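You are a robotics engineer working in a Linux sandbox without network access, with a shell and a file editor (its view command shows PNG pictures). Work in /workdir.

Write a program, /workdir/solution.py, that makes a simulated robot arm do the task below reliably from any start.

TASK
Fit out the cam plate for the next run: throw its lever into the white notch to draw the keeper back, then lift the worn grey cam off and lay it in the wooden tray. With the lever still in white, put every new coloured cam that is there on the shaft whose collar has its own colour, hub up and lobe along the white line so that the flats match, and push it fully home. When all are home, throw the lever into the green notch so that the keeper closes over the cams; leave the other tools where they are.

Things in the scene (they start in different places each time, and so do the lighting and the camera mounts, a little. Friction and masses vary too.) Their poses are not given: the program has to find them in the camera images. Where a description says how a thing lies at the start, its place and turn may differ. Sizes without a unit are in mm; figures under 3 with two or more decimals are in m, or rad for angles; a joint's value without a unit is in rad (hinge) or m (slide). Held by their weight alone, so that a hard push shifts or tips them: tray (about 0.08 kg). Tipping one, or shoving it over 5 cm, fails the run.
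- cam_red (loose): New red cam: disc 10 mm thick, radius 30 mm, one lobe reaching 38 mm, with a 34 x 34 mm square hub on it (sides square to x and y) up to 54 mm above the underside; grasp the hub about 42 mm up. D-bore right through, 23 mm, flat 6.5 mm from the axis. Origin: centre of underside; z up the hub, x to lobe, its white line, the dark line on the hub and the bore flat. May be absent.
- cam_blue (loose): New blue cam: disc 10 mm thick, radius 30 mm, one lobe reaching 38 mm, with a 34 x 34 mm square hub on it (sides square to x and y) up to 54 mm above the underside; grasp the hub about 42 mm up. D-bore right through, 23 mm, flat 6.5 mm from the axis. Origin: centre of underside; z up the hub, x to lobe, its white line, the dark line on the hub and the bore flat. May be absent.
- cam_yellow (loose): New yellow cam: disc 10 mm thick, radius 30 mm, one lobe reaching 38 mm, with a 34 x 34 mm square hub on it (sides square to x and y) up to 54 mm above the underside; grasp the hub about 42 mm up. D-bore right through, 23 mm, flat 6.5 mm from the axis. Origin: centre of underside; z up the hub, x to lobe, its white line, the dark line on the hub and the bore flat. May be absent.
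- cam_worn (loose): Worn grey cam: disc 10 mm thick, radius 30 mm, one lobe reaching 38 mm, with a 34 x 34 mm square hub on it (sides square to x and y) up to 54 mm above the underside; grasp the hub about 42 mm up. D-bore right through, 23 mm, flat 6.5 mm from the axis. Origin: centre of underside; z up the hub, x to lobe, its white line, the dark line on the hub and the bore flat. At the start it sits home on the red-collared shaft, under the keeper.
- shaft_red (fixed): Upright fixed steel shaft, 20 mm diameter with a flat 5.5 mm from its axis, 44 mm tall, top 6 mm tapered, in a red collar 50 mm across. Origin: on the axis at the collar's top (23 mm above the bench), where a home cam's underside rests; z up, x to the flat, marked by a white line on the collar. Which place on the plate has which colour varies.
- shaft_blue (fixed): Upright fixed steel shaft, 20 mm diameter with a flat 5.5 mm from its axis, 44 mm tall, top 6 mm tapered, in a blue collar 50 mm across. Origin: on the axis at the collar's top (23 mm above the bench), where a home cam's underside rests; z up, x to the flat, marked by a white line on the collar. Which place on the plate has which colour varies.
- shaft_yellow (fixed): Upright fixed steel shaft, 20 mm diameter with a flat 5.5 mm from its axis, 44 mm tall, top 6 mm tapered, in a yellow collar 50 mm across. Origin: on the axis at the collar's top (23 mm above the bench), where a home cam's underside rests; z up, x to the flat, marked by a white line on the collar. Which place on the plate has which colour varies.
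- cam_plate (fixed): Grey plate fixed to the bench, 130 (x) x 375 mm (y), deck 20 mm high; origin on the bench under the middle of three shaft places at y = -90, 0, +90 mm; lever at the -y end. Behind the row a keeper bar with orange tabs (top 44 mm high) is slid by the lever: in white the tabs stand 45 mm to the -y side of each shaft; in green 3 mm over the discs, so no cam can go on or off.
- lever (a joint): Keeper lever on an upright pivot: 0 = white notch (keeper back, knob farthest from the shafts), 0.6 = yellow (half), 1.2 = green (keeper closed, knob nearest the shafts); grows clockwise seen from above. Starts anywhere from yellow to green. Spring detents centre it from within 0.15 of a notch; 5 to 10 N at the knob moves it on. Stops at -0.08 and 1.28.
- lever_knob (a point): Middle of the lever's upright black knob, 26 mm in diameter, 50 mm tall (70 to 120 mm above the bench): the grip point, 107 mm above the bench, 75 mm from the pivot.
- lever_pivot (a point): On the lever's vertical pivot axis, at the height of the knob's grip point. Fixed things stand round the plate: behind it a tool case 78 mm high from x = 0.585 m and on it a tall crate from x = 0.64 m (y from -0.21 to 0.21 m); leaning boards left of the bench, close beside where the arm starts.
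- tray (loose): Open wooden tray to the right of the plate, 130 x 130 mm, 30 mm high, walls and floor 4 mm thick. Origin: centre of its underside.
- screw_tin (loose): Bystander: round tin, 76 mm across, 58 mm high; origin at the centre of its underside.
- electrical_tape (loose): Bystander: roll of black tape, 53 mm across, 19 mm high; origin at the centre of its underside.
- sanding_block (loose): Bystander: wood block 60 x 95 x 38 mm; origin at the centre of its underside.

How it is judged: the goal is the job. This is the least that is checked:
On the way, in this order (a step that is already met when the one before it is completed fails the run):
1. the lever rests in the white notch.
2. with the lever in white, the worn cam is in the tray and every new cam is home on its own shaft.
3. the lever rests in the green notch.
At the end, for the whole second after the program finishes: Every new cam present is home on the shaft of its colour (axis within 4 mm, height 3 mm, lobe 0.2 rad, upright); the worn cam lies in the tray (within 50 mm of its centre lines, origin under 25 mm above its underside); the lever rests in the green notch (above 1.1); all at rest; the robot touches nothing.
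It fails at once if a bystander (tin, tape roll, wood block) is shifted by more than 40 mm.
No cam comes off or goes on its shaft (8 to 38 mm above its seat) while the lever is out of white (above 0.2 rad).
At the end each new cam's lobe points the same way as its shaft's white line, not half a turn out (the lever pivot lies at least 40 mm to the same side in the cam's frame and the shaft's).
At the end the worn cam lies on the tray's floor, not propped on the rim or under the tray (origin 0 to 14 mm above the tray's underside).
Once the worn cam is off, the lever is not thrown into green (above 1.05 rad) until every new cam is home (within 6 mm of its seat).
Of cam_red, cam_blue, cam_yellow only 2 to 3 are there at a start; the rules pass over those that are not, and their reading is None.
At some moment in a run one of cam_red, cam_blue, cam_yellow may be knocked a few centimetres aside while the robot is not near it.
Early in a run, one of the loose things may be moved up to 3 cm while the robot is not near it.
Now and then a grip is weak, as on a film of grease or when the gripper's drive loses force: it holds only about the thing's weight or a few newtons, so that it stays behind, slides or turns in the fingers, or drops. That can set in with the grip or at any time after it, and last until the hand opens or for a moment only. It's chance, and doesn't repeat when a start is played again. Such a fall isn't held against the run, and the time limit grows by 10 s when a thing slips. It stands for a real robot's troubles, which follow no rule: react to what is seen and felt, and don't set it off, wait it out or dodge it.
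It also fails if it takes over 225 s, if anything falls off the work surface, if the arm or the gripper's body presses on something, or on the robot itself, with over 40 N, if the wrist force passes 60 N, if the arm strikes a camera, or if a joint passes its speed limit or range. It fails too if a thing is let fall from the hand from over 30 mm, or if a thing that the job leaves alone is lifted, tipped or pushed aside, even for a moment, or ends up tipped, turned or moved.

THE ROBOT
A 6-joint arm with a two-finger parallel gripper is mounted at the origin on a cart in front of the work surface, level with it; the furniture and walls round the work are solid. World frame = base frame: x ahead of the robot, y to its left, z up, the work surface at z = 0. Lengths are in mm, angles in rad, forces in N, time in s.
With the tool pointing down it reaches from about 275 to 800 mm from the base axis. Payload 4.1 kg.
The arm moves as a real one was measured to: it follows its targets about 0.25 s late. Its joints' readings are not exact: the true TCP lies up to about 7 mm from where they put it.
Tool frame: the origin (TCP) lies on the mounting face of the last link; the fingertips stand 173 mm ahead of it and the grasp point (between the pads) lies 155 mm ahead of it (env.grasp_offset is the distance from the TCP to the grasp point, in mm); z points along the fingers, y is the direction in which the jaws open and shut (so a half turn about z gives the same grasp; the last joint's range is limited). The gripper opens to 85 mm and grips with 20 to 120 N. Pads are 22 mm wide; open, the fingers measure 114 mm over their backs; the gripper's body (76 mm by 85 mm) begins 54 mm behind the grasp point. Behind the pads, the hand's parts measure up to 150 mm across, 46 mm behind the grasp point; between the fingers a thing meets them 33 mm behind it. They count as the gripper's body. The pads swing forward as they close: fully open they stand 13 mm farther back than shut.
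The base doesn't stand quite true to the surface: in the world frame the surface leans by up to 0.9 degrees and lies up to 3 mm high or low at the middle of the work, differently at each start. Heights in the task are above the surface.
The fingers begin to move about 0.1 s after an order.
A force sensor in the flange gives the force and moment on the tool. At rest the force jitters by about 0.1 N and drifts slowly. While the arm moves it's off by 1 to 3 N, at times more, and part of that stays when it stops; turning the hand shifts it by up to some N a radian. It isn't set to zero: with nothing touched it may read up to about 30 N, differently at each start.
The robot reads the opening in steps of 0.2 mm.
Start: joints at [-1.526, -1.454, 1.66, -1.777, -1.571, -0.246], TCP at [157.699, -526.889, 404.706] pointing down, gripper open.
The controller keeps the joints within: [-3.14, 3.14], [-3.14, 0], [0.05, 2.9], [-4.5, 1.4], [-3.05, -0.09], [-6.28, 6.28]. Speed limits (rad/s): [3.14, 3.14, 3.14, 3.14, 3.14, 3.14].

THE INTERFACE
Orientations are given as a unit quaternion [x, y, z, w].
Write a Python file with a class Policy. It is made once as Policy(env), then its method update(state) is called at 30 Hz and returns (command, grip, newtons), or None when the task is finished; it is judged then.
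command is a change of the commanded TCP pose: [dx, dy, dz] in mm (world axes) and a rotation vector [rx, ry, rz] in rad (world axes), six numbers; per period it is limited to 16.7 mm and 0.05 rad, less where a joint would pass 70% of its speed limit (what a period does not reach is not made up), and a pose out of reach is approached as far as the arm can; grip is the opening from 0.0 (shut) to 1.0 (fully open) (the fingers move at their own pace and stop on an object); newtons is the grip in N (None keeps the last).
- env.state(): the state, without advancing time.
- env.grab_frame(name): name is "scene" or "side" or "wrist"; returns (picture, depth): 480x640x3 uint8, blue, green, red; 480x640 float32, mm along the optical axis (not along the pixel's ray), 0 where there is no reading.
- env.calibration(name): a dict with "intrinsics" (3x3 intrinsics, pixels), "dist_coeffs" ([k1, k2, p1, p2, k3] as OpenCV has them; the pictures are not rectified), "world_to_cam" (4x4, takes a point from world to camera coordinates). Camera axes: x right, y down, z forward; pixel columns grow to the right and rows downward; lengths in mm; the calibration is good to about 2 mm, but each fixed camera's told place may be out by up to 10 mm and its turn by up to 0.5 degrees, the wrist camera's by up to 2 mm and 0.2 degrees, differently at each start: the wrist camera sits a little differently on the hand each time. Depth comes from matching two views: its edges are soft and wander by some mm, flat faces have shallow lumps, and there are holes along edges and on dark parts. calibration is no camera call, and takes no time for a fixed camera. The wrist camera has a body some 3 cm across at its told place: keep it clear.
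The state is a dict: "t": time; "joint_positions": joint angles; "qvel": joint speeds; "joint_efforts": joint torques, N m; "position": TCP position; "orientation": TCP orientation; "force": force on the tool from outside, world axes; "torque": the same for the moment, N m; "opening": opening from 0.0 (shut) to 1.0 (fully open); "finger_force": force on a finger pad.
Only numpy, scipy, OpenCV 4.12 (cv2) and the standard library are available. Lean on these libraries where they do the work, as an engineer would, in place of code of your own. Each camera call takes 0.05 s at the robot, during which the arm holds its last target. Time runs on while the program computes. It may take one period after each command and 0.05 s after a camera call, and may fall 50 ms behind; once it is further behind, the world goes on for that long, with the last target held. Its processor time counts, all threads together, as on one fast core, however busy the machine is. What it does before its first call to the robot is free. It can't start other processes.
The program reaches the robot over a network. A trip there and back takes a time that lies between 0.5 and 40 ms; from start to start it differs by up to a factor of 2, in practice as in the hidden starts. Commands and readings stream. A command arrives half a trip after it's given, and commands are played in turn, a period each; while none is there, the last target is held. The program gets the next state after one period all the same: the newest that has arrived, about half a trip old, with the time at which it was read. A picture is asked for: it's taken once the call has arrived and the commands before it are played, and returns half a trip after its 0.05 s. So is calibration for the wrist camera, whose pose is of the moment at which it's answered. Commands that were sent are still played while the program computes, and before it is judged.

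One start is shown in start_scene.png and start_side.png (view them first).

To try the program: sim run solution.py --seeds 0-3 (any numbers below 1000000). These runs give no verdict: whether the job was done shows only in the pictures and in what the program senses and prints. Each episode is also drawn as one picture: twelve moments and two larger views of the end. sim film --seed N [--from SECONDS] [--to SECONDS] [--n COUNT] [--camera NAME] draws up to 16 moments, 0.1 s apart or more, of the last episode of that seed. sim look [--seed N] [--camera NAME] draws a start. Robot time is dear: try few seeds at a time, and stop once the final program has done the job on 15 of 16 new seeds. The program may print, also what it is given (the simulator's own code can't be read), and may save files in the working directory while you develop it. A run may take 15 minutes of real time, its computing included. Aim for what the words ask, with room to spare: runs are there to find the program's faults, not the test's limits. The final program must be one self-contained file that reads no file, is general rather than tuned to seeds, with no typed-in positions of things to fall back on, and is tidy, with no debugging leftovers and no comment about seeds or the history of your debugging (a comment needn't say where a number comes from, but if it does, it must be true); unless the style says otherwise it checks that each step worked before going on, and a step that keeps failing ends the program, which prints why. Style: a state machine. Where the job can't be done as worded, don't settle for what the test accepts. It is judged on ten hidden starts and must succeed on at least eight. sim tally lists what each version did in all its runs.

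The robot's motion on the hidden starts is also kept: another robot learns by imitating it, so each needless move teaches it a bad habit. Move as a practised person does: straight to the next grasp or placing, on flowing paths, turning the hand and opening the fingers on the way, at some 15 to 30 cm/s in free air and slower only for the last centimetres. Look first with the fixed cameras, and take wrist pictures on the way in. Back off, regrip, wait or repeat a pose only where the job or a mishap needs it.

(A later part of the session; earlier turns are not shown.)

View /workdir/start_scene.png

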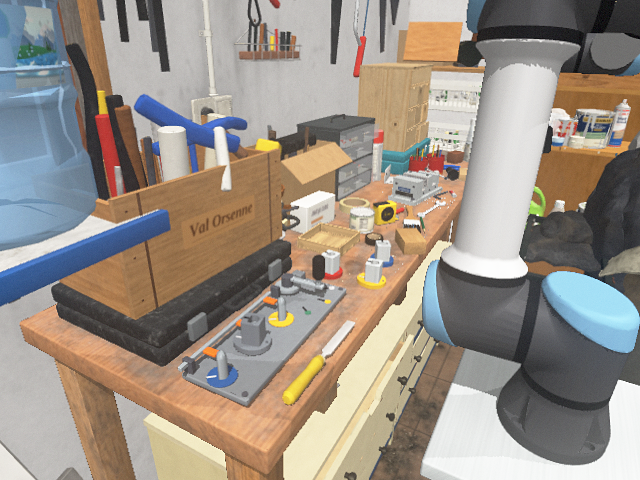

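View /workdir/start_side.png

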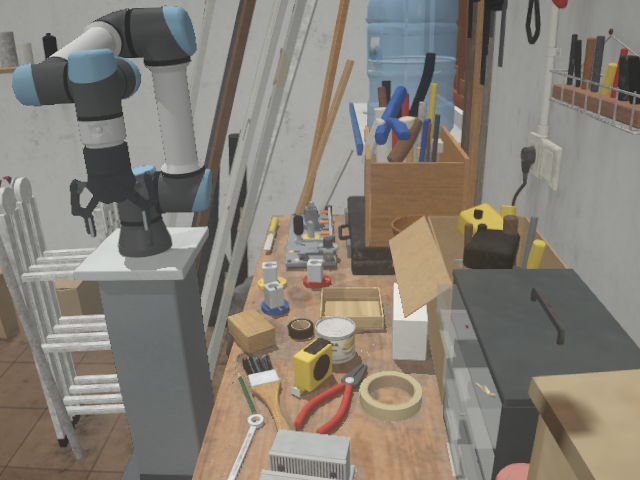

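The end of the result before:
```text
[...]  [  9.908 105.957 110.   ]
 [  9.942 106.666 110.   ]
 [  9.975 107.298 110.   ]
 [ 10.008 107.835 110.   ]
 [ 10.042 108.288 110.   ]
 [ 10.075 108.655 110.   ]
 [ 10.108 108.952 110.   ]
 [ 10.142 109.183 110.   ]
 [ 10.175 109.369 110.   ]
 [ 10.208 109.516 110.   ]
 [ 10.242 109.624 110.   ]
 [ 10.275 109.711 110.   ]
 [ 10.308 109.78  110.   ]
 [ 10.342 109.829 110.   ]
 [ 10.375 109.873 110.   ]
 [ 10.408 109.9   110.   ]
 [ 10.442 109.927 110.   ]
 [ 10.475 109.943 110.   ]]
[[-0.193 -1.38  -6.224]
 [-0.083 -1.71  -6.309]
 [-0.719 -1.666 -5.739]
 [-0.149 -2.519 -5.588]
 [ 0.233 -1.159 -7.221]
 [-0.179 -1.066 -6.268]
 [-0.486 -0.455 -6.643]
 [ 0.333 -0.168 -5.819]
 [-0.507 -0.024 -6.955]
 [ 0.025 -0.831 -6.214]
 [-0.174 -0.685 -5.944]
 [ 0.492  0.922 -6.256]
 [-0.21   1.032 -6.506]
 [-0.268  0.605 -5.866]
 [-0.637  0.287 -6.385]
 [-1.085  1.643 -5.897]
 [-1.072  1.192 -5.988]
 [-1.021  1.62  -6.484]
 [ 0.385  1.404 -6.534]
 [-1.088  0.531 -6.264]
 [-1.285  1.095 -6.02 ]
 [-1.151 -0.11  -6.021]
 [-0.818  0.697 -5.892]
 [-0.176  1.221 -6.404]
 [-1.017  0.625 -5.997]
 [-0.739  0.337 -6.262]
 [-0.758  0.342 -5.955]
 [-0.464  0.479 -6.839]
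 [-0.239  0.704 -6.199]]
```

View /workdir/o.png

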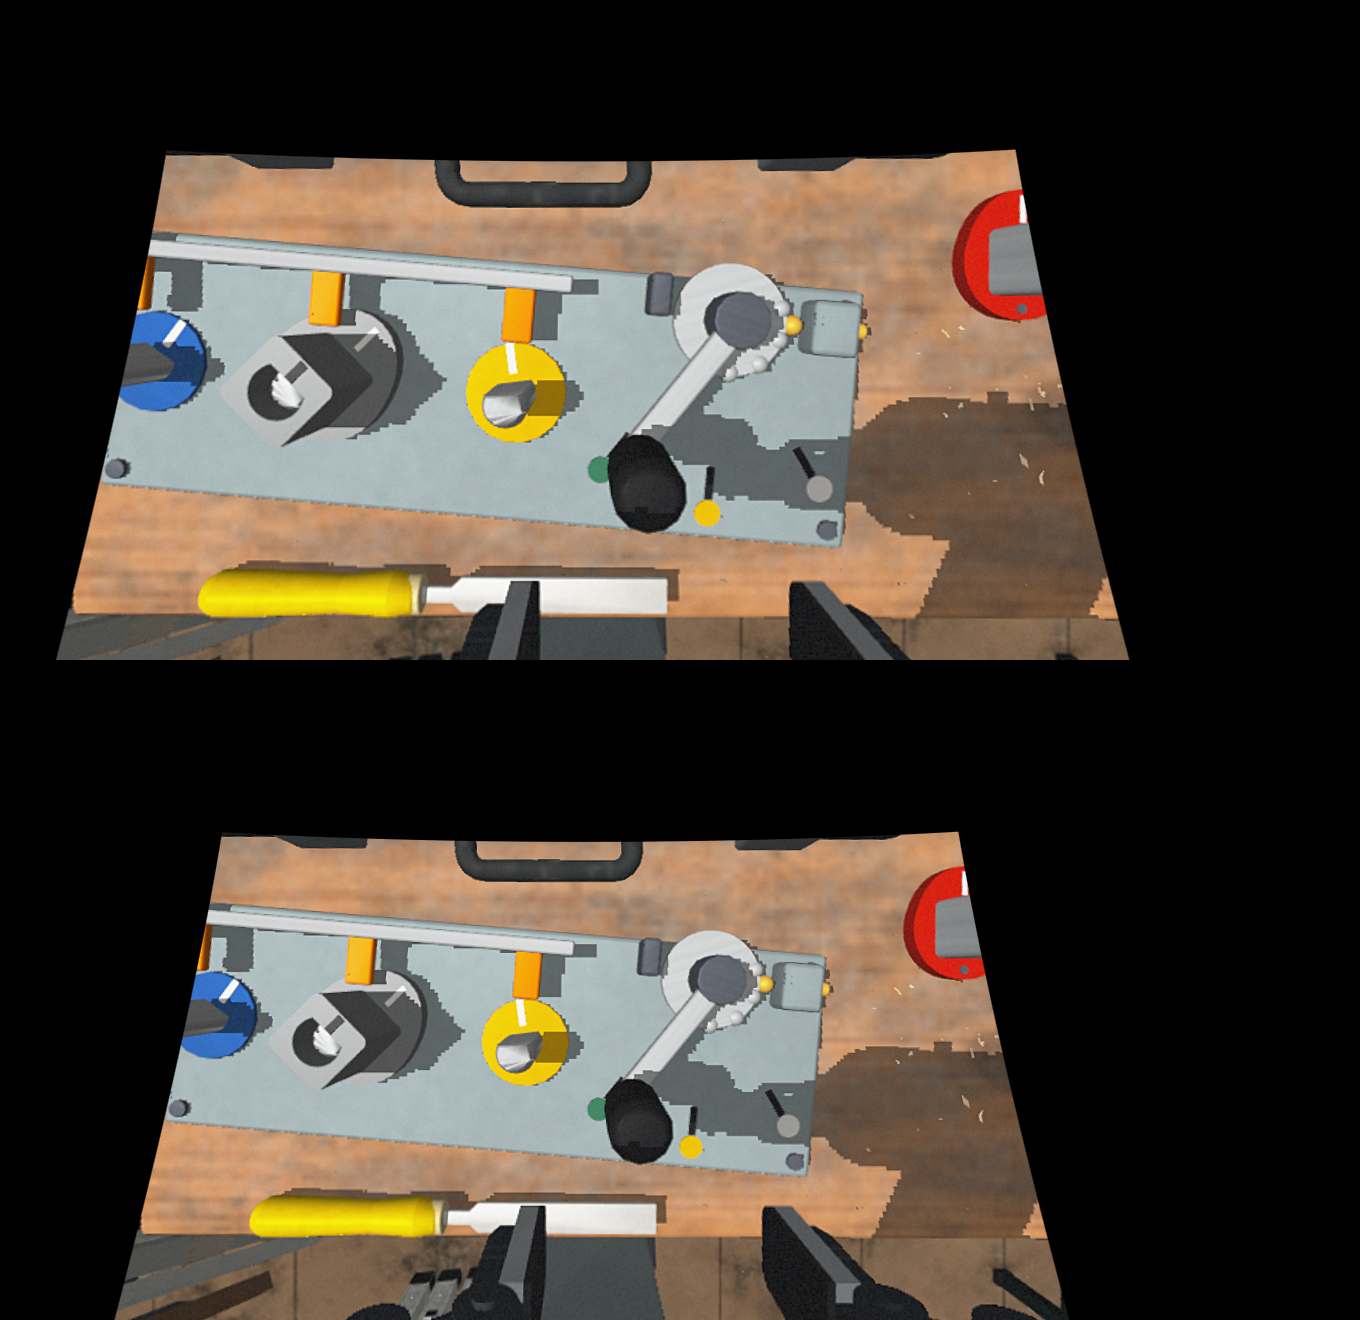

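```bash
cd /workdir; cat > p1.py <<'E'
"""Fit out the cam plate: keeper back, worn cam to the tray, new cams on, keeper closed.

The fixed cameras give the layout; wrist pictures taken on the way in refine each target.
Lengths are in mm, angles in rad, forces in N. Poses are 4x4 matrices in the world frame.
"""
from collections import Counter, deque

import cv2
import numpy as np
from scipy.optimize import least_squares
from scipy.spatial.transform import Rotation

cv2.setNumThreads(1)

RATE = 30
EXPOSURE = 0.05
COLOURS = ("red", "blue", "yellow")
WORN = "worn"

# Cam, in its own frame.
DISC_R, DISC_H, LOBE_R = 30.0, 10.0, 38.0
HUB_HALF, HUB_TOP, GRIP_H = 17.0, 54.0, 42.0
BORE_R, BORE_FLAT = 11.5, 6.5
# Plate, lever and tray; heights are above the bench.
DECK_H, SEAT_H, COLLAR_R, SHAFT_LEN, PITCH = 20.0, 23.0, 25.0, 44.0, 90.0
PIVOT_ON_PLATE, PIVOT_TOP = np.array([45.0, -190.0]), 60.0
LEVER_R, KNOB_R, KNOB_TOP, KNOB_GRIP_H = 75.0, 13.0, 120.0, 107.0
WHITE, YELLOW, GREEN = 0.0, 0.6, 1.2
TRAY_HALF, TRAY_H, TRAY_FLOOR = 65.0, 30.0, 4.0
# The part of the bench that is searched: (x, y) from and to.
AREA = np.array([[300.0, -560.0], [690.0, 330.0]])


# ---------------------------------------------------------------- geometry

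def wrap(angle):
    return (angle + np.pi) % (2 * np.pi) - np.pi


def heading(angle):
    return np.array([np.cos(angle), np.sin(angle)])


def bearing(vector):
    return np.arctan2(vector[1], vector[0])


def gap(a, b):
    """Horizontal distance."""
    return np.linalg.norm(np.asarray(a)[..., :2] - np.asarray(b)[..., :2], axis=-1)


def pose(position=(0, 0, 0), rotvec=(0, 0, 0)):
    T = np.eye(4)
    T[:3, :3] = cv2.Rodrigues(np.array(rotvec, float))[0]
    T[:3, 3] = position
    return T


def level_pose(position, yaw, normal):
    """Pose with its z axis along `normal`, turned by `yaw` about it."""
    axis = np.array([-normal[1], normal[0], 0.0])
    lean = axis * np.arccos(np.clip(normal[2], -1, 1)) / max(np.linalg.norm(axis), 1e-9)
    return pose(position, lean) @ pose(rotvec=(0, 0, yaw))


def yaw_of(T):
    return np.arctan2(T[1, 0] - T[0, 1], T[0, 0] + T[1, 1])


def to_world(T, points):
    return points @ T[:3, :3].T + T[:3, 3]


def to_local(T, points):
    return (points - T[:3, 3]) @ T[:3, :3]


def thin(points, count):
    return points[::len(points) // count + 1]


def ring(radii, angles, z):
    """Points on concentric circles, indexed [angle, radius]."""
    xy = heading(np.asarray(angles)).T[:, None] * np.asarray(radii)[None, :, None]
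    return np.dstack([xy, np.full(xy.shape[:2], z)])


def cam_distance(points):
    """Signed distance to the surface of a cam, for points in its frame."""
    def extrude(flat, top):
        tall = np.abs(z - top / 2) - top / 2
        return np.minimum(np.maximum(flat, tall), 0) + np.hypot(np.maximum(flat, 0), np.maximum(tall, 0))

    x, y, z = points.T
    r = np.hypot(x, y)
    lobe = (LOBE_R - DISC_R) * np.clip(x / np.maximum(r, 1e-6), 0, 1) ** 3
    disc = extrude(r - DISC_R - lobe, DISC_H)
    hub = extrude(np.maximum(np.abs(x), np.abs(y)) - HUB_HALF, HUB_TOP)
    bore = np.maximum(r - BORE_R, x - BORE_FLAT)
    return np.maximum(np.minimum(disc, hub), -bore)


def hub_outline():
    """Points and outward normals along the edges of the hub's top face."""
    points, normals = [], []
    for side in np.arange(4) * np.pi / 2:
        for along in np.linspace(-12, 12, 10):
            points.append(HUB_HALF * heading(side) + along * heading(side + np.pi / 2))
            normals.append(heading(side))
    for angle in np.linspace(1.2, 2 * np.pi - 1.2, 16):
        points.append(BORE_R * heading(angle))
        normals.append(-heading(angle))
    return np.c_[points, np.full(len(points), HUB_TOP)], np.array(normals)


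HUB_OUTLINE = hub_outline()


# ---------------------------------------------------------------- perception

class Camera:
    def __init__(self, calibration):
        self.K = np.asarray(calibration["intrinsics"], float)
        self.distortion = np.asarray(calibration["dist_coeffs"], float)
        self.pose = np.linalg.inv(calibration["world_to_cam"])
        flat, _ = cv2.initInverseRectificationMap(self.K, self.distortion, np.eye(3), np.eye(3),
                                                  (640, 480), cv2.CV_32FC2)
        self.rays = np.dstack([flat, np.ones((480, 640), np.float32)])


class View:
    """One picture with its points in the world and their heights above the bench."""

    def __init__(self, camera, frame, camera_pose, bench=None):
        self.camera, self.pose = camera, camera_pose
        self.image, self.depth = frame
        self.points = cv2.transform(camera.rays * self.depth[..., None], camera_pose[:3])
        self.valid = (self.depth > 0) & (cv2.inRange(self.points, (*AREA[0], -60), (*AREA[1], 600)) > 0)
        self.bench = self._fit_bench(np.zeros(3) if bench is None else bench)
        self.normal = np.r_[-self.bench[:2], 1.0] / np.hypot(1, np.hypot(*self.bench[:2]))
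        self.height = cv2.transform(self.points, np.r_[-self.bench[:2], 1, -self.bench[2]][None])
        self.height[~self.valid] = -99
        hsv = cv2.cvtColor(self.image, cv2.COLOR_BGR2HSV)
        self.saturation, self.value = hsv[..., 1].copy(), hsv[..., 2].copy()
        self.paint = {
            "red": cv2.inRange(hsv, (0, 150, 40), (6, 255, 255)) | cv2.inRange(hsv, (172, 150, 40), (180, 255, 255)),
            "blue": cv2.inRange(hsv, (98, 120, 35), (120, 255, 255)),
            "yellow": cv2.inRange(hsv, (21, 155, 60), (35, 255, 255))}

    def _fit_bench(self, plane):
        """Plane z = a x + b y + c through the bench and, DECK_H higher, the plate's deck."""
        p = self.points[::6, ::6][self.valid[::6, ::6]].astype(float)
        A = np.c_[p[:, :2], np.ones(len(p))]

        def levelled(plane):
            rise = p[:, 2] - A @ plane
            return np.where(rise > DECK_H / 2, rise - DECK_H, rise)

        shifts = np.arange(-14.0, 15.0, 2.0)
        votes = [np.sum(np.abs(levelled(plane + (0, 0, s))) < 2.5) for s in shifts]
        if max(votes) < 200:
            return plane
        plane = plane + (0, 0, shifts[np.argmax(votes)])
        for band in (5, 3, 2, 1.5, 1.2):
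            rise = levelled(plane)
            near = np.abs(rise) < band
            plane = plane + np.linalg.lstsq(A[near], rise[near], rcond=None)[0]
        return plane

    def at(self, xy, height):
        return np.array([xy[0], xy[1], self.bench @ (xy[0], xy[1], 1) + height])

    def height_of(self, point):
        return point[2] - self.at(point, 0)[2]

    def level(self, xy, height, yaw):
        return level_pose(self.at(xy, height), yaw, self.normal)

    def between(self, low, high):
        return (self.height > low) & (self.height < high)

    def blobs(self, mask, least):
        """World points of each connected patch of at least `least` pixels."""
        closed = cv2.morphologyEx(mask.astype(np.uint8), cv2.MORPH_CLOSE, np.ones((3, 3), np.uint8))
        count, labels, stats, _ = cv2.connectedComponentsWithStats(closed)
        for i in np.flatnonzero(stats[1:count, 4] >= least) + 1:
            x, y, w, h = stats[i, :4]
            box = np.s_[y:y + h, x:x + w]
            yield self.points[box][(labels[box] == i) & mask[box]]

    def sample(self, layer, points, smooth=True):
        """Values of an image layer where a 2-D array of world points appears."""
        local = to_local(self.pose, points.reshape(-1, 3))
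        pixels = cv2.projectPoints(local, np.zeros(3), np.zeros(3), self.camera.K, self.camera.distortion)[0]
        pixels = pixels.reshape(*points.shape[:2], 2).astype(np.float32)
        return cv2.remap(layer, pixels, None, cv2.INTER_LINEAR if smooth else cv2.INTER_NEAREST).astype(float)

    def shows(self, points, tolerance=4.0):
        """Which of a 2-D array of world points lie on a surface that the camera sees."""
        return np.abs(self.sample(self.depth, points, False) - to_local(self.pose, points)[..., 2]) < tolerance

    def align(self, layer, T, outline, reaches):
        """Slide and turn pose T in its own plane until an outline lies on the picture's edges.

        Returns the pose and the share of the outline that found an edge."""
        points, normals = outline
        lever = points[:, 0] * normals[:, 1] - points[:, 1] * normals[:, 0]
        A = np.c_[normals, lever / 20]
        across = np.c_[normals, np.zeros(len(points))][:, None]
        for reach in reaches:
            steps = np.linspace(-reach, reach, 17)
            profile = self.sample(layer, to_world(T, points[:, None] + across * steps[:, None]))
            slope = np.abs(profile[:, 2:] - profile[:, :-2]).reshape(len(points), 15, -1).max(2)
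            peak = (slope * np.exp(-(steps[1:-1] / reach) ** 2)).argmax(1)
            share = slope ** 2 * (np.abs(np.arange(15) - peak[:, None]) <= 2) + 1e-9
            offset = share @ steps[1:-1] / share.sum(1)
            found = self.shows(to_world(T, points[:, None] - 2.5 * across), 5)[:, 0] & (slope.max(1) > 6)
            move = np.zeros(3)
            for scale in (reach, 1.0, 0.5, 0.4):
                weighted = A.T * found / (1 + ((offset - A @ move) / scale) ** 2)
                move = np.linalg.solve(weighted @ A + 0.05 * np.eye(3), weighted @ offset)
            T = T @ pose((move[0], move[1], 0), (0, 0, move[2] / 20))
        return T, np.mean(found & (np.abs(offset - A @ move) < 0.7))


def sketch_knob(view):
    """Rough place of the lever's knob, the one tall black thing near the plate."""
    mask = view.between(88, KNOB_TOP + 10) & (view.value < 70) & (view.points[..., 0] < 570)
    patches = [p for p in view.blobs(mask, 15) if np.median(gap(p, np.median(p, 0))) < 20]
    if not patches:
        return None
    face = np.median(max(patches, key=len), 0)[:2]
    return face + 0.7 * KNOB_R * heading(bearing(face - view.pose[:2, 3]))


def sketch_plate(view, knob):
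    """Rough pose of the plate and the place (-1, 0, 1) of each colour, from the two bare collars."""
    def collars(colour):
        patches = view.blobs((view.paint[colour] > 0) & view.between(12, 40), 40)
        circles = [cv2.minEnclosingCircle(p[:, :2].copy()) for p in patches]
        return [np.array(centre) for centre, radius in circles if 15 < radius < 40]

    options = []
    for blue in collars("blue"):
        for yellow in collars("yellow"):
            row = (blue - yellow) * np.sign(gap(blue, knob) - gap(yellow, knob))
            yaw = wrap(bearing(row) - np.pi / 2)
            for b, y in ((-1, 0), (-1, 1), (0, -1), (0, 1), (1, -1), (1, 0)):
                along = PITCH * heading(yaw + np.pi / 2)
                from_blue, from_yellow = blue - b * along, yellow - y * along
                plate = view.level((from_blue + from_yellow) / 2, 0, yaw)
                arm = to_local(plate, view.at(knob, 0))[:2] - PIVOT_ON_PLATE
                angle = np.clip(YELLOW - bearing(-arm), WHITE, GREEN)
                misfit = gap(from_blue, from_yellow) + gap(arm, -LEVER_R * heading(YELLOW - angle))
                options.append((misfit, plate, {"blue": b, "yellow": y, "red": -b - y}))
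    best = min(options, key=lambda option: option[0], default=None)
    return best[1:] if best and best[0] < 45 else None


def sketch_cam(view, colour, shafts):
    """Rough place of an upright loose cam: a pale hub standing on a disc of the colour."""
    painted = (view.paint[colour] > 0) & view.between(-5, 45)
    hubs = view.points[view.between(30, 85) & (view.saturation < 60) & (view.value > 70)]
    best, most = None, 25
    for patch in view.blobs(painted, 15):
        centre = np.median(patch, 0)
        if np.percentile(gap(patch, centre), 80) > 50 or min(gap(centre, s) for s in shafts) < 45:
            continue
        hub = hubs[gap(hubs, centre) < 40]
        if min(len(hub), 3 * len(patch)) > most:
            most, best = min(len(hub), 3 * len(patch)), (np.median(hub, 0)[:2] + centre[:2]) / 2
    return best


def find_tray(view, near=None):
    """Pose of the tray, by matching a square rim round a low floor to the height map."""
    cell = 3.0
    low, high = AREA if near is None else (near[:2, 3] - 130, near[:2, 3] + 130)
    shape = np.ceil((high - low) / cell).astype(int)
    stride = np.s_[:, :] if near is None else np.s_[::2, ::2]
    points, height = view.points[stride], view.height[stride]

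    def raster(least, most):
        index = ((points[(height > least) & (height < most)][:, :2] - low) / cell).astype(int)
        grid = np.zeros(shape, np.float32)
        grid[tuple(index[((index >= 0) & (index < shape)).all(1)].T)] = 1
        return grid

    rim, tall, floor = raster(TRAY_H - 12, TRAY_H + 5), raster(TRAY_H + 8, 90), raster(-4, 9)
    rim *= 1 - tall
    x, y = np.mgrid[-33:34, -33:34] * cell
    best = (0, None, None)
    for yaw in np.arange(-8, 8) * np.pi / 32 if near is None else yaw_of(near) + np.arange(-4, 5) * 0.07:
        c, s = heading(yaw)
        edge = np.maximum(np.abs(c * x + s * y), np.abs(c * y - s * x)) - (TRAY_HALF - 2)
        wall = np.exp(-(edge / 4) ** 2).astype(np.float32)
        inside = (edge < -10).astype(np.float32)
        score = cv2.filter2D(rim - 0.3 * floor, -1, wall - 0.5 * inside, borderType=cv2.BORDER_CONSTANT)
        if score.max() > best[0]:
            best = (score.max(), np.unravel_index(score.argmax(), score.shape), yaw)
    if best[0] < 50:
        return None
    return view.level(low + (np.array(best[1]) + 0.5) * cell, 0, best[2])


def find_round_top(view, height, radius, near, within):
    """Centre of a round top face of the given radius and height."""
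    for patch in view.blobs(view.between(height - 5, height + 4), 150):
        centre, size = cv2.minEnclosingCircle(patch[:, :2].copy())
        if abs(size - radius) < 3.5 and gap(centre, near) < within:
            return view.at(centre, height)
    return None


def find_collar(view, colour, near):
    """Seat of a bare shaft, and the yaw of its white line (None where that is hidden)."""
    mask = (view.paint[colour] > 0) & view.between(SEAT_H - 3, SEAT_H + 3)
    points = view.points[mask]
    points = points[gap(points, near) < COLLAR_R + 20]
    if len(points) < 400:
        return None
    hull = cv2.convexHull(points[:, :2].copy())[:, 0].astype(float)
    centre = least_squares(lambda c: gap(hull, c) - COLLAR_R, near[:2], loss="cauchy").x
    angles = np.linspace(0, 2 * np.pi, 72, endpoint=False)
    rim, normals = ring([COLLAR_R], angles, 0)[:, 0], heading(angles).T
    # On the camera's side the collar's outline is its foot, not its top edge.
    rim[np.sum(normals * (view.pose[:2, 3] - centre - rim[:, :2]), 1) > 0, 2] = DECK_H - SEAT_H
    T, support = view.align(view.saturation, view.level(centre, SEAT_H, 0), (rim, normals), (3.0, 1.5))
    if support < 0.33:
        return None
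    angles = np.linspace(0, 2 * np.pi, 180, endpoint=False)
    face = to_world(view.level(T[:2, 3], SEAT_H, 0), ring(np.arange(15.0, 23.0), angles, 0))
    paleness = np.clip((140 - view.sample(view.saturation, face)) / 80, 0, 1)
    line = (paleness * view.shows(face, 2.5)).mean(1)
    window = np.arange(-6, 7)
    peak = np.argmax(sum(np.roll(line, k) for k in range(-3, 4)))
    weights = line[(peak + window) % 180]
    clear = view.shows(face, 2.5)[(peak + window) % 180].mean() > 0.9
    yaw = wrap((peak + window @ weights / weights.sum()) * np.pi / 90) if clear and weights.sum() > 4 else None
    return T[:3, 3], yaw


def fit_cam(points, T, scale=1.0, rounds=12):
    """Rigid fit of the cam's surface to points; returns the pose and the points' distances."""
    grip = pose((0, 0, GRIP_H))

    def moved(x):
        return T @ grip @ pose(x[:3], x[3:] / 30) @ np.linalg.inv(grip)

    def misfit(x):
        return np.r_[cam_distance(to_local(moved(x), points)), 0.05 * x]

    fit = least_squares(misfit, np.zeros(6), loss="cauchy", f_scale=scale, max_nfev=rounds, ftol=1e-3)
    return moved(fit.x), np.abs(fit.fun[:-6])


def measure_cam(view, T, slack=4.0):
    """Exact pose and colour of a hub-up cam that lies within `slack` of pose T, or None."""
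    points = view.points[::3, ::3][view.height[::3, ::3] > 3]
    points = points[gap(points, T[:3, 3]) < 65]
    for margin in (slack, 2.5):
        local = to_local(T, points)
        own = points[(np.abs(cam_distance(local)) < margin) & (local[:, 2] > 3) & (gap(local, (0, 0)) > 8)]
        if len(own) < 80:
            return None
        T, _ = fit_cam(thin(own, 500), T, margin / 4, 8)
    T, support = view.align(view.image, T, HUB_OUTLINE, (2.5, 1.5))
    sides = np.arange(4) * np.pi / 2
    marks = [to_world(T, ring([13.0, 14.0, 15.0], sides + shift, HUB_TOP)) for shift in (0, -0.33, 0.33)]
    line, left, right = (view.sample(view.value, m).mean(1) for m in marks)
    shade = np.where(view.shows(marks[0], 5).mean(1) > 0.3, line / np.maximum(np.minimum(left, right), 1), 1)
    if support < 0.45 or shade.min() > 0.72:
        return None
    T = T @ pose(rotvec=(0, 0, sides[shade.argmin()]))
    disc = to_world(T, ring([22.0, 25.0, 28.0], np.linspace(0, 2 * np.pi, 40), DISC_H))
    seen = view.shows(disc, 3)
    if seen.sum() < 8:
        return None
    shares = {c: np.mean(view.sample(view.paint[c], disc, False)[seen] > 0) for c in COLOURS}
    colour = max(shares, key=shares.get)
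    return T, colour if shares[colour] > 0.3 else WORN


def find_cams(view, wanted=None):
    """Poses by colour of the cams that stand hub up on the bench, tray, deck or seats."""
    cams = {}
    for low, high in ((HUB_TOP - 3, HUB_TOP + TRAY_FLOOR + 3), (HUB_TOP + DECK_H - 3, HUB_TOP + SEAT_H + 5)):
        for patch in view.blobs(view.between(low, high), 300):
            centre, size, degrees = cv2.minAreaRect(patch[:, :2].copy())
            if min(size) < 26 or max(size) > 44 or (wanted is not None and gap(centre, wanted) > 70):
                continue
            base = view.height_of(np.median(patch, 0)) - HUB_TOP
            found = measure_cam(view, view.level(centre, base, np.radians(degrees)))
            if found:
                cams[found[1]] = found[0]
    return cams
E
cat > t1.py <<'E'
from p1 import *
import pickle,glob,time
np.set_printoptions(precision=2,suppress=True,linewidth=200)
def TT(st):
    T=np.eye(4);T[:3,:3]=Rotation.from_quat(st['orientation']).as_matrix();T[:3,3]=st['position'];return T
def sh(T): return None if T is None else '(%.1f %.1f %.1f y%.3f)'%(*T[:3,3],yaw_of(T))
for fn in sorted(glob.glob('d/s*.pkl')):
    d=pickle.load(open(fn,'rb'));t=time.time()
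    c=Camera(d['scene'][1]);t1=time.time();v=View(c,d['scene'][0],c.pose);t2=time.time();k=sketch_knob(v);pl,pc=sketch_plate(v,k)
    S=[to_world(pl,np.array([0,90.*i,0])) for i in (-1,0,1)]
    print(k,sh(pl),pc,[sketch_cam(v,x,S) for x in COLOURS],sh(find_tray(v)),'%.3f %.3f %.3f'%(t1-t,t2-t1,time.time()-t2))
    c=Camera(d['side'][1]);v=View(c,d['side'][0],c.pose);print('    ',[sketch_cam(v,x,S) for x in COLOURS],sh(find_tray(v)))
for fn in sorted(glob.glob('d/w*.pkl')):
    log,fr=pickle.load(open(fn,'rb'));W=[f for f in fr if f['n']=='wrist']
    c=Camera(fr[0]['c']);v=View(c,fr[0]['f'],c.pose);k=sketch_knob(v);pl,pc=sketch_plate(v,k);tray=find_tray(v);print(k,sh(pl),sh(tray))
    c=Camera(W[-1]['c']);HC=np.linalg.inv(TT(W[-1]['e']))@c.pose;b=None
    for f in W:
        a,bb=f['a'],f['b'];u=(bb['t']-.05-a['t'])/(bb['t']-a['t']);A,B=TT(a),TT(bb)
        T=A@pose(rotvec=u*Rotation.from_matrix(A[:3,:3].T@B[:3,:3]).as_rotvec());T[:3,3]=A[:3,3]*(1-u)+B[:3,3]*u
        t=time.time();v=View(c,f['f'],T@HC,b);b=v.bench;t1=time.time();cams=find_cams(v);t2=time.time()
        col={x:find_collar(v,x,to_world(pl,np.array([0,90.*pc[x],0]))) for x in COLOURS};t3=time.time();tr=find_tray(v,tray);t4=time.time()
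        print(f['tag'],{k:sh(x)+'%.3f'%np.linalg.norm(x[:3,2]-v.normal) for k,x in cams.items()},{k:(x[0],x[1] and round(float(x[1]),3)) for k,x in col.items() if x},'tray',sh(tr),'knob',find_round_top(v,120,13,k,30),'%.3f %.3f %.3f %.3f'%(t1-t,t2-t1,t3-t2,t4-t3))
        pv=to_world(pl,np.array([45,-190,0.]));m=(gap(v.points,pv)<45)&(v.height>45)&(v.height<80)
    #    if m.sum()>100: print(np.histogram(v.height[m],np.arange(45,70))[0])
E
OMP_NUM_THREADS=1 OPENBLAS_NUM_THREADS=1 python3 t1.py
```

```text
[438.3  -39.68] (466.8 106.8 -4.9 y-0.083) {'blue': 1, 'yellow': -1, 'red': 0} [array([ 514.25, -232.68], dtype=float32), None, array([ 413.4 , -351.75], dtype=float32)] (358.5 209.5 -5.1 y-0.098) 0.151 0.013 0.367
     [array([ 543.54, -250.09], dtype=float32), None, array([ 425.89, -384.69], dtype=float32)] (583.5 -369.5 0.0 y0.000)
[471.79 -55.43] (484.5 91.6 0.0 y0.031) {'blue': 0, 'yellow': -1, 'red': 1} [array([ 516.91, -233.08], dtype=float32), array([ 399.38, -311.66], dtype=float32), array([ 421.6 , -218.15], dtype=float32)] (370.5 14.5 -1.7 y0.000) 0.122 0.009 0.222
     [array([ 541.38, -264.11], dtype=float32), array([ 407.34, -347.94], dtype=float32), None] (466.5 -129.5 0.0 y0.098)
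[448.97 -54.25] (479.5 93.4 4.3 y-0.099) {'blue': -1, 'yellow': 1, 'red': 0} [array([ 386.3 , -206.91], dtype=float32), None, array([ 376.52, -318.03], dtype=float32)] (370.5 194.5 5.3 y-0.098) 0.148 0.020 0.365
     [array([ 406.47, -229.31], dtype=float32), None, array([ 395.87, -349.22], dtype=float32)] (574.5 -351.5 0.0 y0.000)
[484.19 -28.49] (484.7 119.3 -6.5 y0.081) {'blue': 1, 'yellow': 0, 'red': -1} [array([ 526.48, -234.87], dtype=float32), array([ 403.75, -193.73], dtype=float32), array([ 400.04, -299.75], dtype=float32)] (379.5 2.5 -5.9 y0.098) 0.069 0.012 0.236
     [array([ 534.37, -270.42], dtype=float32), array([ 419.82, -224.  ], dtype=float32), array([ 412.96, -337.53], dtype=float32)] (445.5 -390.5 0.0 y0.000)
[461.46 -32.51] (482.5 116.2 3.4 y-0.032) {'blue': -1, 'yellow': 1, 'red': 0} [array([ 444.15, -320.53], dtype=float32), array([ 473.84, -209.19], dtype=float32), None] (367.5 203.5 3.8 y-0.098) 0.090 0.011 0.247
     [array([ 436.6 , -353.62], dtype=float32), array([ 468.94, -243.39], dtype=float32), None] (571.5 -405.5 0.0 y0.000)
[463.92 -23.14] (490.6 122.6 5.7 y-0.078) {'blue': 1, 'yellow': 0, 'red': -1} [array([ 507.42, -213.61], dtype=float32), array([ 408.17, -181.45], dtype=float32), array([ 388.75, -356.46], dtype=float32)] (379.5 203.5 6.8 y-0.098) 0.075 0.011 0.230
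     [array([ 511.85, -252.4 ], dtype=float32), array([ 411.33, -216.4 ], dtype=float32), None] (574.5 -405.5 0.0 y0.000)
[484.19 -28.49] (484.7 119.3 -6.5 y0.081) (379.5 2.5 -5.9 y0.098)
mov {'red': '(521.2 -255.4 2.2 y0.607)0.008', 'yellow': '(400.8 -319.1 4.9 y0.296)0.007', 'blue': '(398.9 -213.6 4.1 y0.803)0.006'} {} tray (377.0 -72.0 3.2 y0.098) knob None 0.011 0.076 0.003 0.066
still {'red': '(522.1 -255.8 3.6 y0.612)0.004', 'yellow': '(402.2 -319.5 5.9 y0.301)0.008', 'blue': '(399.7 -214.0 5.1 y0.803)0.009'} {} tray (377.0 -69.0 4.0 y0.098) knob [473.33 -38.08 122.27] 0.013 0.080 0.004 0.067
still {'red': '(522.5 -255.0 3.6 y0.609)0.003', 'yellow': '(402.1 -318.9 6.3 y0.310)0.007'} {} tray (377.0 -78.0 4.1 y0.098) knob None 0.011 0.065 0.003 0.068
mov {'red': '(522.7 -255.0 3.7 y0.607)0.005'} {} tray (377.0 -72.0 4.2 y0.168) knob None 0.010 0.088 0.003 0.080
mov {'red': '(522.6 -254.8 4.2 y0.610)0.005', 'yellow': '(402.7 -318.9 6.6 y0.299)0.001', 'blue': '(401.0 -214.0 5.4 y0.805)0.010'} {} tray (377.0 -69.0 4.5 y0.098) knob None 0.014 0.120 0.004 0.076
mov {'red': '(523.6 -255.0 4.6 y0.610)0.009', 'blue': '(400.8 -214.0 5.9 y0.802)0.004', 'yellow': '(403.1 -319.2 6.7 y0.302)0.001', 'worn': '(488.9 24.0 25.3 y-0.068)0.016'} {} tray (371.0 0.0 4.2 y0.098) knob [477.43 -34.76 123.17] 0.013 0.115 0.003 0.067
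mov {'blue': '(401.5 -214.4 6.5 y0.800)0.003', 'worn': '(489.5 23.5 26.0 y-0.061)0.017'} {'yellow': (array([480.69, 114.08,  25.33]), -0.011)} tray (377.0 -69.0 5.3 y0.098) knob [478.19 -34.99 123.77] 0.012 0.058 0.014 0.068
still {'blue': '(401.6 -214.4 6.5 y0.799)0.003', 'worn': '(489.2 23.6 26.4 y-0.044)0.009'} {'blue': (array([473.17, 204.19,  24.82]), None), 'yellow': (array([481.  , 114.1 ,  25.58]), -0.008)} tray (380.0 -72.0 5.4 y0.168) knob [478.73 -34.57 123.99] 0.012 0.053 0.022 0.069
mov {'blue': '(402.2 -214.1 6.3 y0.808)0.007', 'worn': '(489.5 24.2 26.5 y-0.035)0.007'} {'blue': (array([473.45, 204.13,  25.14]), 0.121), 'yellow': (array([481.33, 114.2 ,  25.88]), -0.011)} tray (380.0 -69.0 5.6 y0.098) knob [478.92 -33.4  124.25] 0.011 0.055 0.026 0.070
still {'worn': '(490.9 24.1 27.8 y-0.056)0.010'} {'blue': (array([474.49, 203.93,  26.44]), 0.13), 'yellow': (array([482.65, 113.77,  27.11]), 0.016)} tray (377.0 -72.0 6.4 y-0.042) knob [478.66 -32.15 125.32] 0.012 0.032 0.022 0.067
still {'worn': '(491.0 24.6 27.7 y-0.055)0.010'} {'blue': (array([474.43, 204.28,  26.51]), 0.13), 'yellow': (array([482.52, 114.18,  27.16]), 0.016)} tray (377.0 -45.0 6.2 y0.098) knob None 0.014 0.031 0.021 0.070
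[448.97 -54.25] (479.5 93.4 4.3 y-0.099) (370.5 194.5 5.3 y-0.098)
mov {'yellow': '(390.2 -333.6 5.5 y-0.910)0.021', 'red': '(390.7 -222.9 5.8 y0.169)0.003'} {} tray None knob None 0.011 0.056 0.003 0.065
still {'yellow': '(391.1 -333.5 6.3 y-0.895)0.008', 'red': '(392.2 -223.4 6.5 y0.161)0.010'} {'blue': (array([472.58,   2.84,  29.71]), -0.889)} tray (362.0 141.0 7.0 y0.112) knob [451.56 -53.61 126.66] 0.012 0.046 0.013 0.065
still {} {} tray None knob None 0.010 0.004 0.002 0.068
mov {} {} tray None knob None 0.013 0.004 0.003 0.065
mov {'yellow': '(392.5 -334.0 6.7 y-0.900)0.011', 'red': '(393.3 -224.0 6.9 y0.169)0.003'} {'blue': (array([474.73,   2.79,  30.1 ]), -0.917)} tray None knob [452.57 -55.15 127.04] 0.013 0.056 0.012 0.064
mov {} {'blue': (array([475.  ,   2.43,  30.46]), -0.91)} tray (416.0 135.0 7.7 y0.182) knob [453.01 -54.6  127.39] 0.011 0.005 0.012 0.088
mov {'red': '(394.4 -224.2 7.5 y0.166)0.002', 'worn': '(484.8 91.0 31.0 y0.269)0.007'} {'blue': (array([475.63,   1.67,  30.94]), -0.898)} tray (374.0 156.0 8.2 y-0.168) knob [453.99 -54.35 127.82] 0.018 0.089 0.029 0.103
still {'red': '(394.5 -224.2 7.7 y0.163)0.003', 'worn': '(484.6 91.2 31.4 y0.277)0.005'} {'blue': (array([475.94,   1.57,  31.13]), -0.897), 'yellow': (array([493.74, 181.67,  31.46]), -0.647)} tray (377.0 183.0 8.4 y-0.168) knob [453.91 -54.07 128.02] 0.017 0.095 0.038 0.104
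mov {'worn': '(485.5 91.4 31.5 y0.263)0.007'} {'blue': (array([476.6 ,   1.79,  31.28]), -0.915), 'yellow': (array([493.95, 181.63,  31.65]), -0.641)} tray (380.0 198.0 8.5 y-0.238) knob [454.12 -53.79 128.14] 0.022 0.043 0.036 0.106
still {'worn': '(486.3 91.4 32.4 y0.264)0.001'} {'blue': (array([477.17,   1.43,  32.2 ]), -0.875), 'yellow': (array([495.04, 181.27,  32.83]), -0.624)} tray (377.0 195.0 9.3 y-0.098) knob None 0.016 0.050 0.040 0.102
still {'worn': '(486.5 91.6 32.6 y0.260)0.005'} {'blue': (array([477.28,   1.59,  32.13]), -0.878), 'yellow': (array([495.08, 181.63,  32.82]), -0.625)} tray (377.0 156.0 9.2 y-0.168) knob None 0.020 0.052 0.033 0.102
[438.3  -39.68] (466.8 106.8 -4.9 y-0.083) (358.5 209.5 -5.1 y-0.098)
mov {'yellow': '(415.8 -383.2 0.7 y0.459)0.002', 'red': '(527.0 -257.1 0.4 y-0.015)0.005'} {} tray None knob None 0.018 0.084 0.004 0.100
still {'red': '(527.9 -258.2 2.0 y-0.012)0.009', 'yellow': '(416.4 -384.1 2.0 y0.466)0.007'} {'yellow': (array([461.07,   3.07,  24.99]), 0.092)} tray (353.0 144.0 1.9 y0.042) knob [440.73 -57.74 122.01] 0.019 0.091 0.024 0.108
still {'red': '(529.5 -258.1 2.3 y-0.013)0.010', 'yellow': '(417.5 -384.3 2.3 y0.467)0.002'} {} tray None knob None 0.021 0.076 0.005 0.108
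mov {'red': '(529.3 -257.7 2.4 y-0.009)0.012', 'yellow': '(417.6 -383.4 2.3 y0.465)0.006'} {} tray None knob None 0.017 0.085 0.004 0.102
mov {'red': '(529.4 -257.6 3.0 y-0.019)0.009'} {'yellow': (array([463.05,   4.48,  25.68]), 0.072)} tray None knob [441.15 -53.8  122.69] 0.021 0.046 0.022 0.107
mov {'red': '(529.6 -255.9 3.9 y-0.011)0.007'} {'yellow': (array([463.17,   5.11,  26.69]), 0.095)} tray (422.0 150.0 3.5 y0.042) knob [441.79 -52.72 123.65] 0.020 0.047 0.023 0.109
mov {'worn': '(472.1 91.3 26.8 y-0.801)0.013'} {'blue': (array([479.56, 182.67,  27.01]), None), 'yellow': (array([463.86,   2.61,  27.03]), 0.117)} tray (359.0 162.0 3.5 y-0.098) knob [442.82 -54.24 123.97] 0.023 0.051 0.038 0.109
still {'worn': '(472.4 90.9 27.2 y-0.799)0.015'} {'blue': (array([479.91, 181.97,  27.35]), -0.682), 'yellow': (array([464.43,   1.89,  27.37]), 0.134)} tray (362.0 186.0 3.8 y-0.098) knob [442.51 -53.65 124.3 ] 0.019 0.053 0.044 0.104
mov {'worn': '(472.6 92.8 27.5 y-0.787)0.015'} {'blue': (array([480.39, 184.5 ,  27.61]), -0.688), 'yellow': (array([465.19,   4.15,  27.57]), 0.133)} tray (362.0 192.0 3.9 y-0.098) knob [443.37 -52.46 124.45] 0.022 0.051 0.033 0.113
still {'worn': '(474.2 91.2 29.0 y-0.796)0.026'} {'blue': (array([480.48, 182.06,  29.25]), -0.651), 'yellow': (array([464.92,   1.86,  29.02]), 0.151)} tray (365.0 192.0 5.3 y-0.168) knob [442.84 -46.63 125.81] 0.017 0.047 0.033 0.106
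still {'worn': '(473.5 92.4 29.0 y-0.796)0.008'} {'blue': (array([480.53, 182.67,  29.27]), -0.653), 'yellow': (array([465.11,   2.35,  28.97]), 0.154)} tray (365.0 150.0 5.3 y-0.238) knob None 0.020 0.055 0.039 0.104
```

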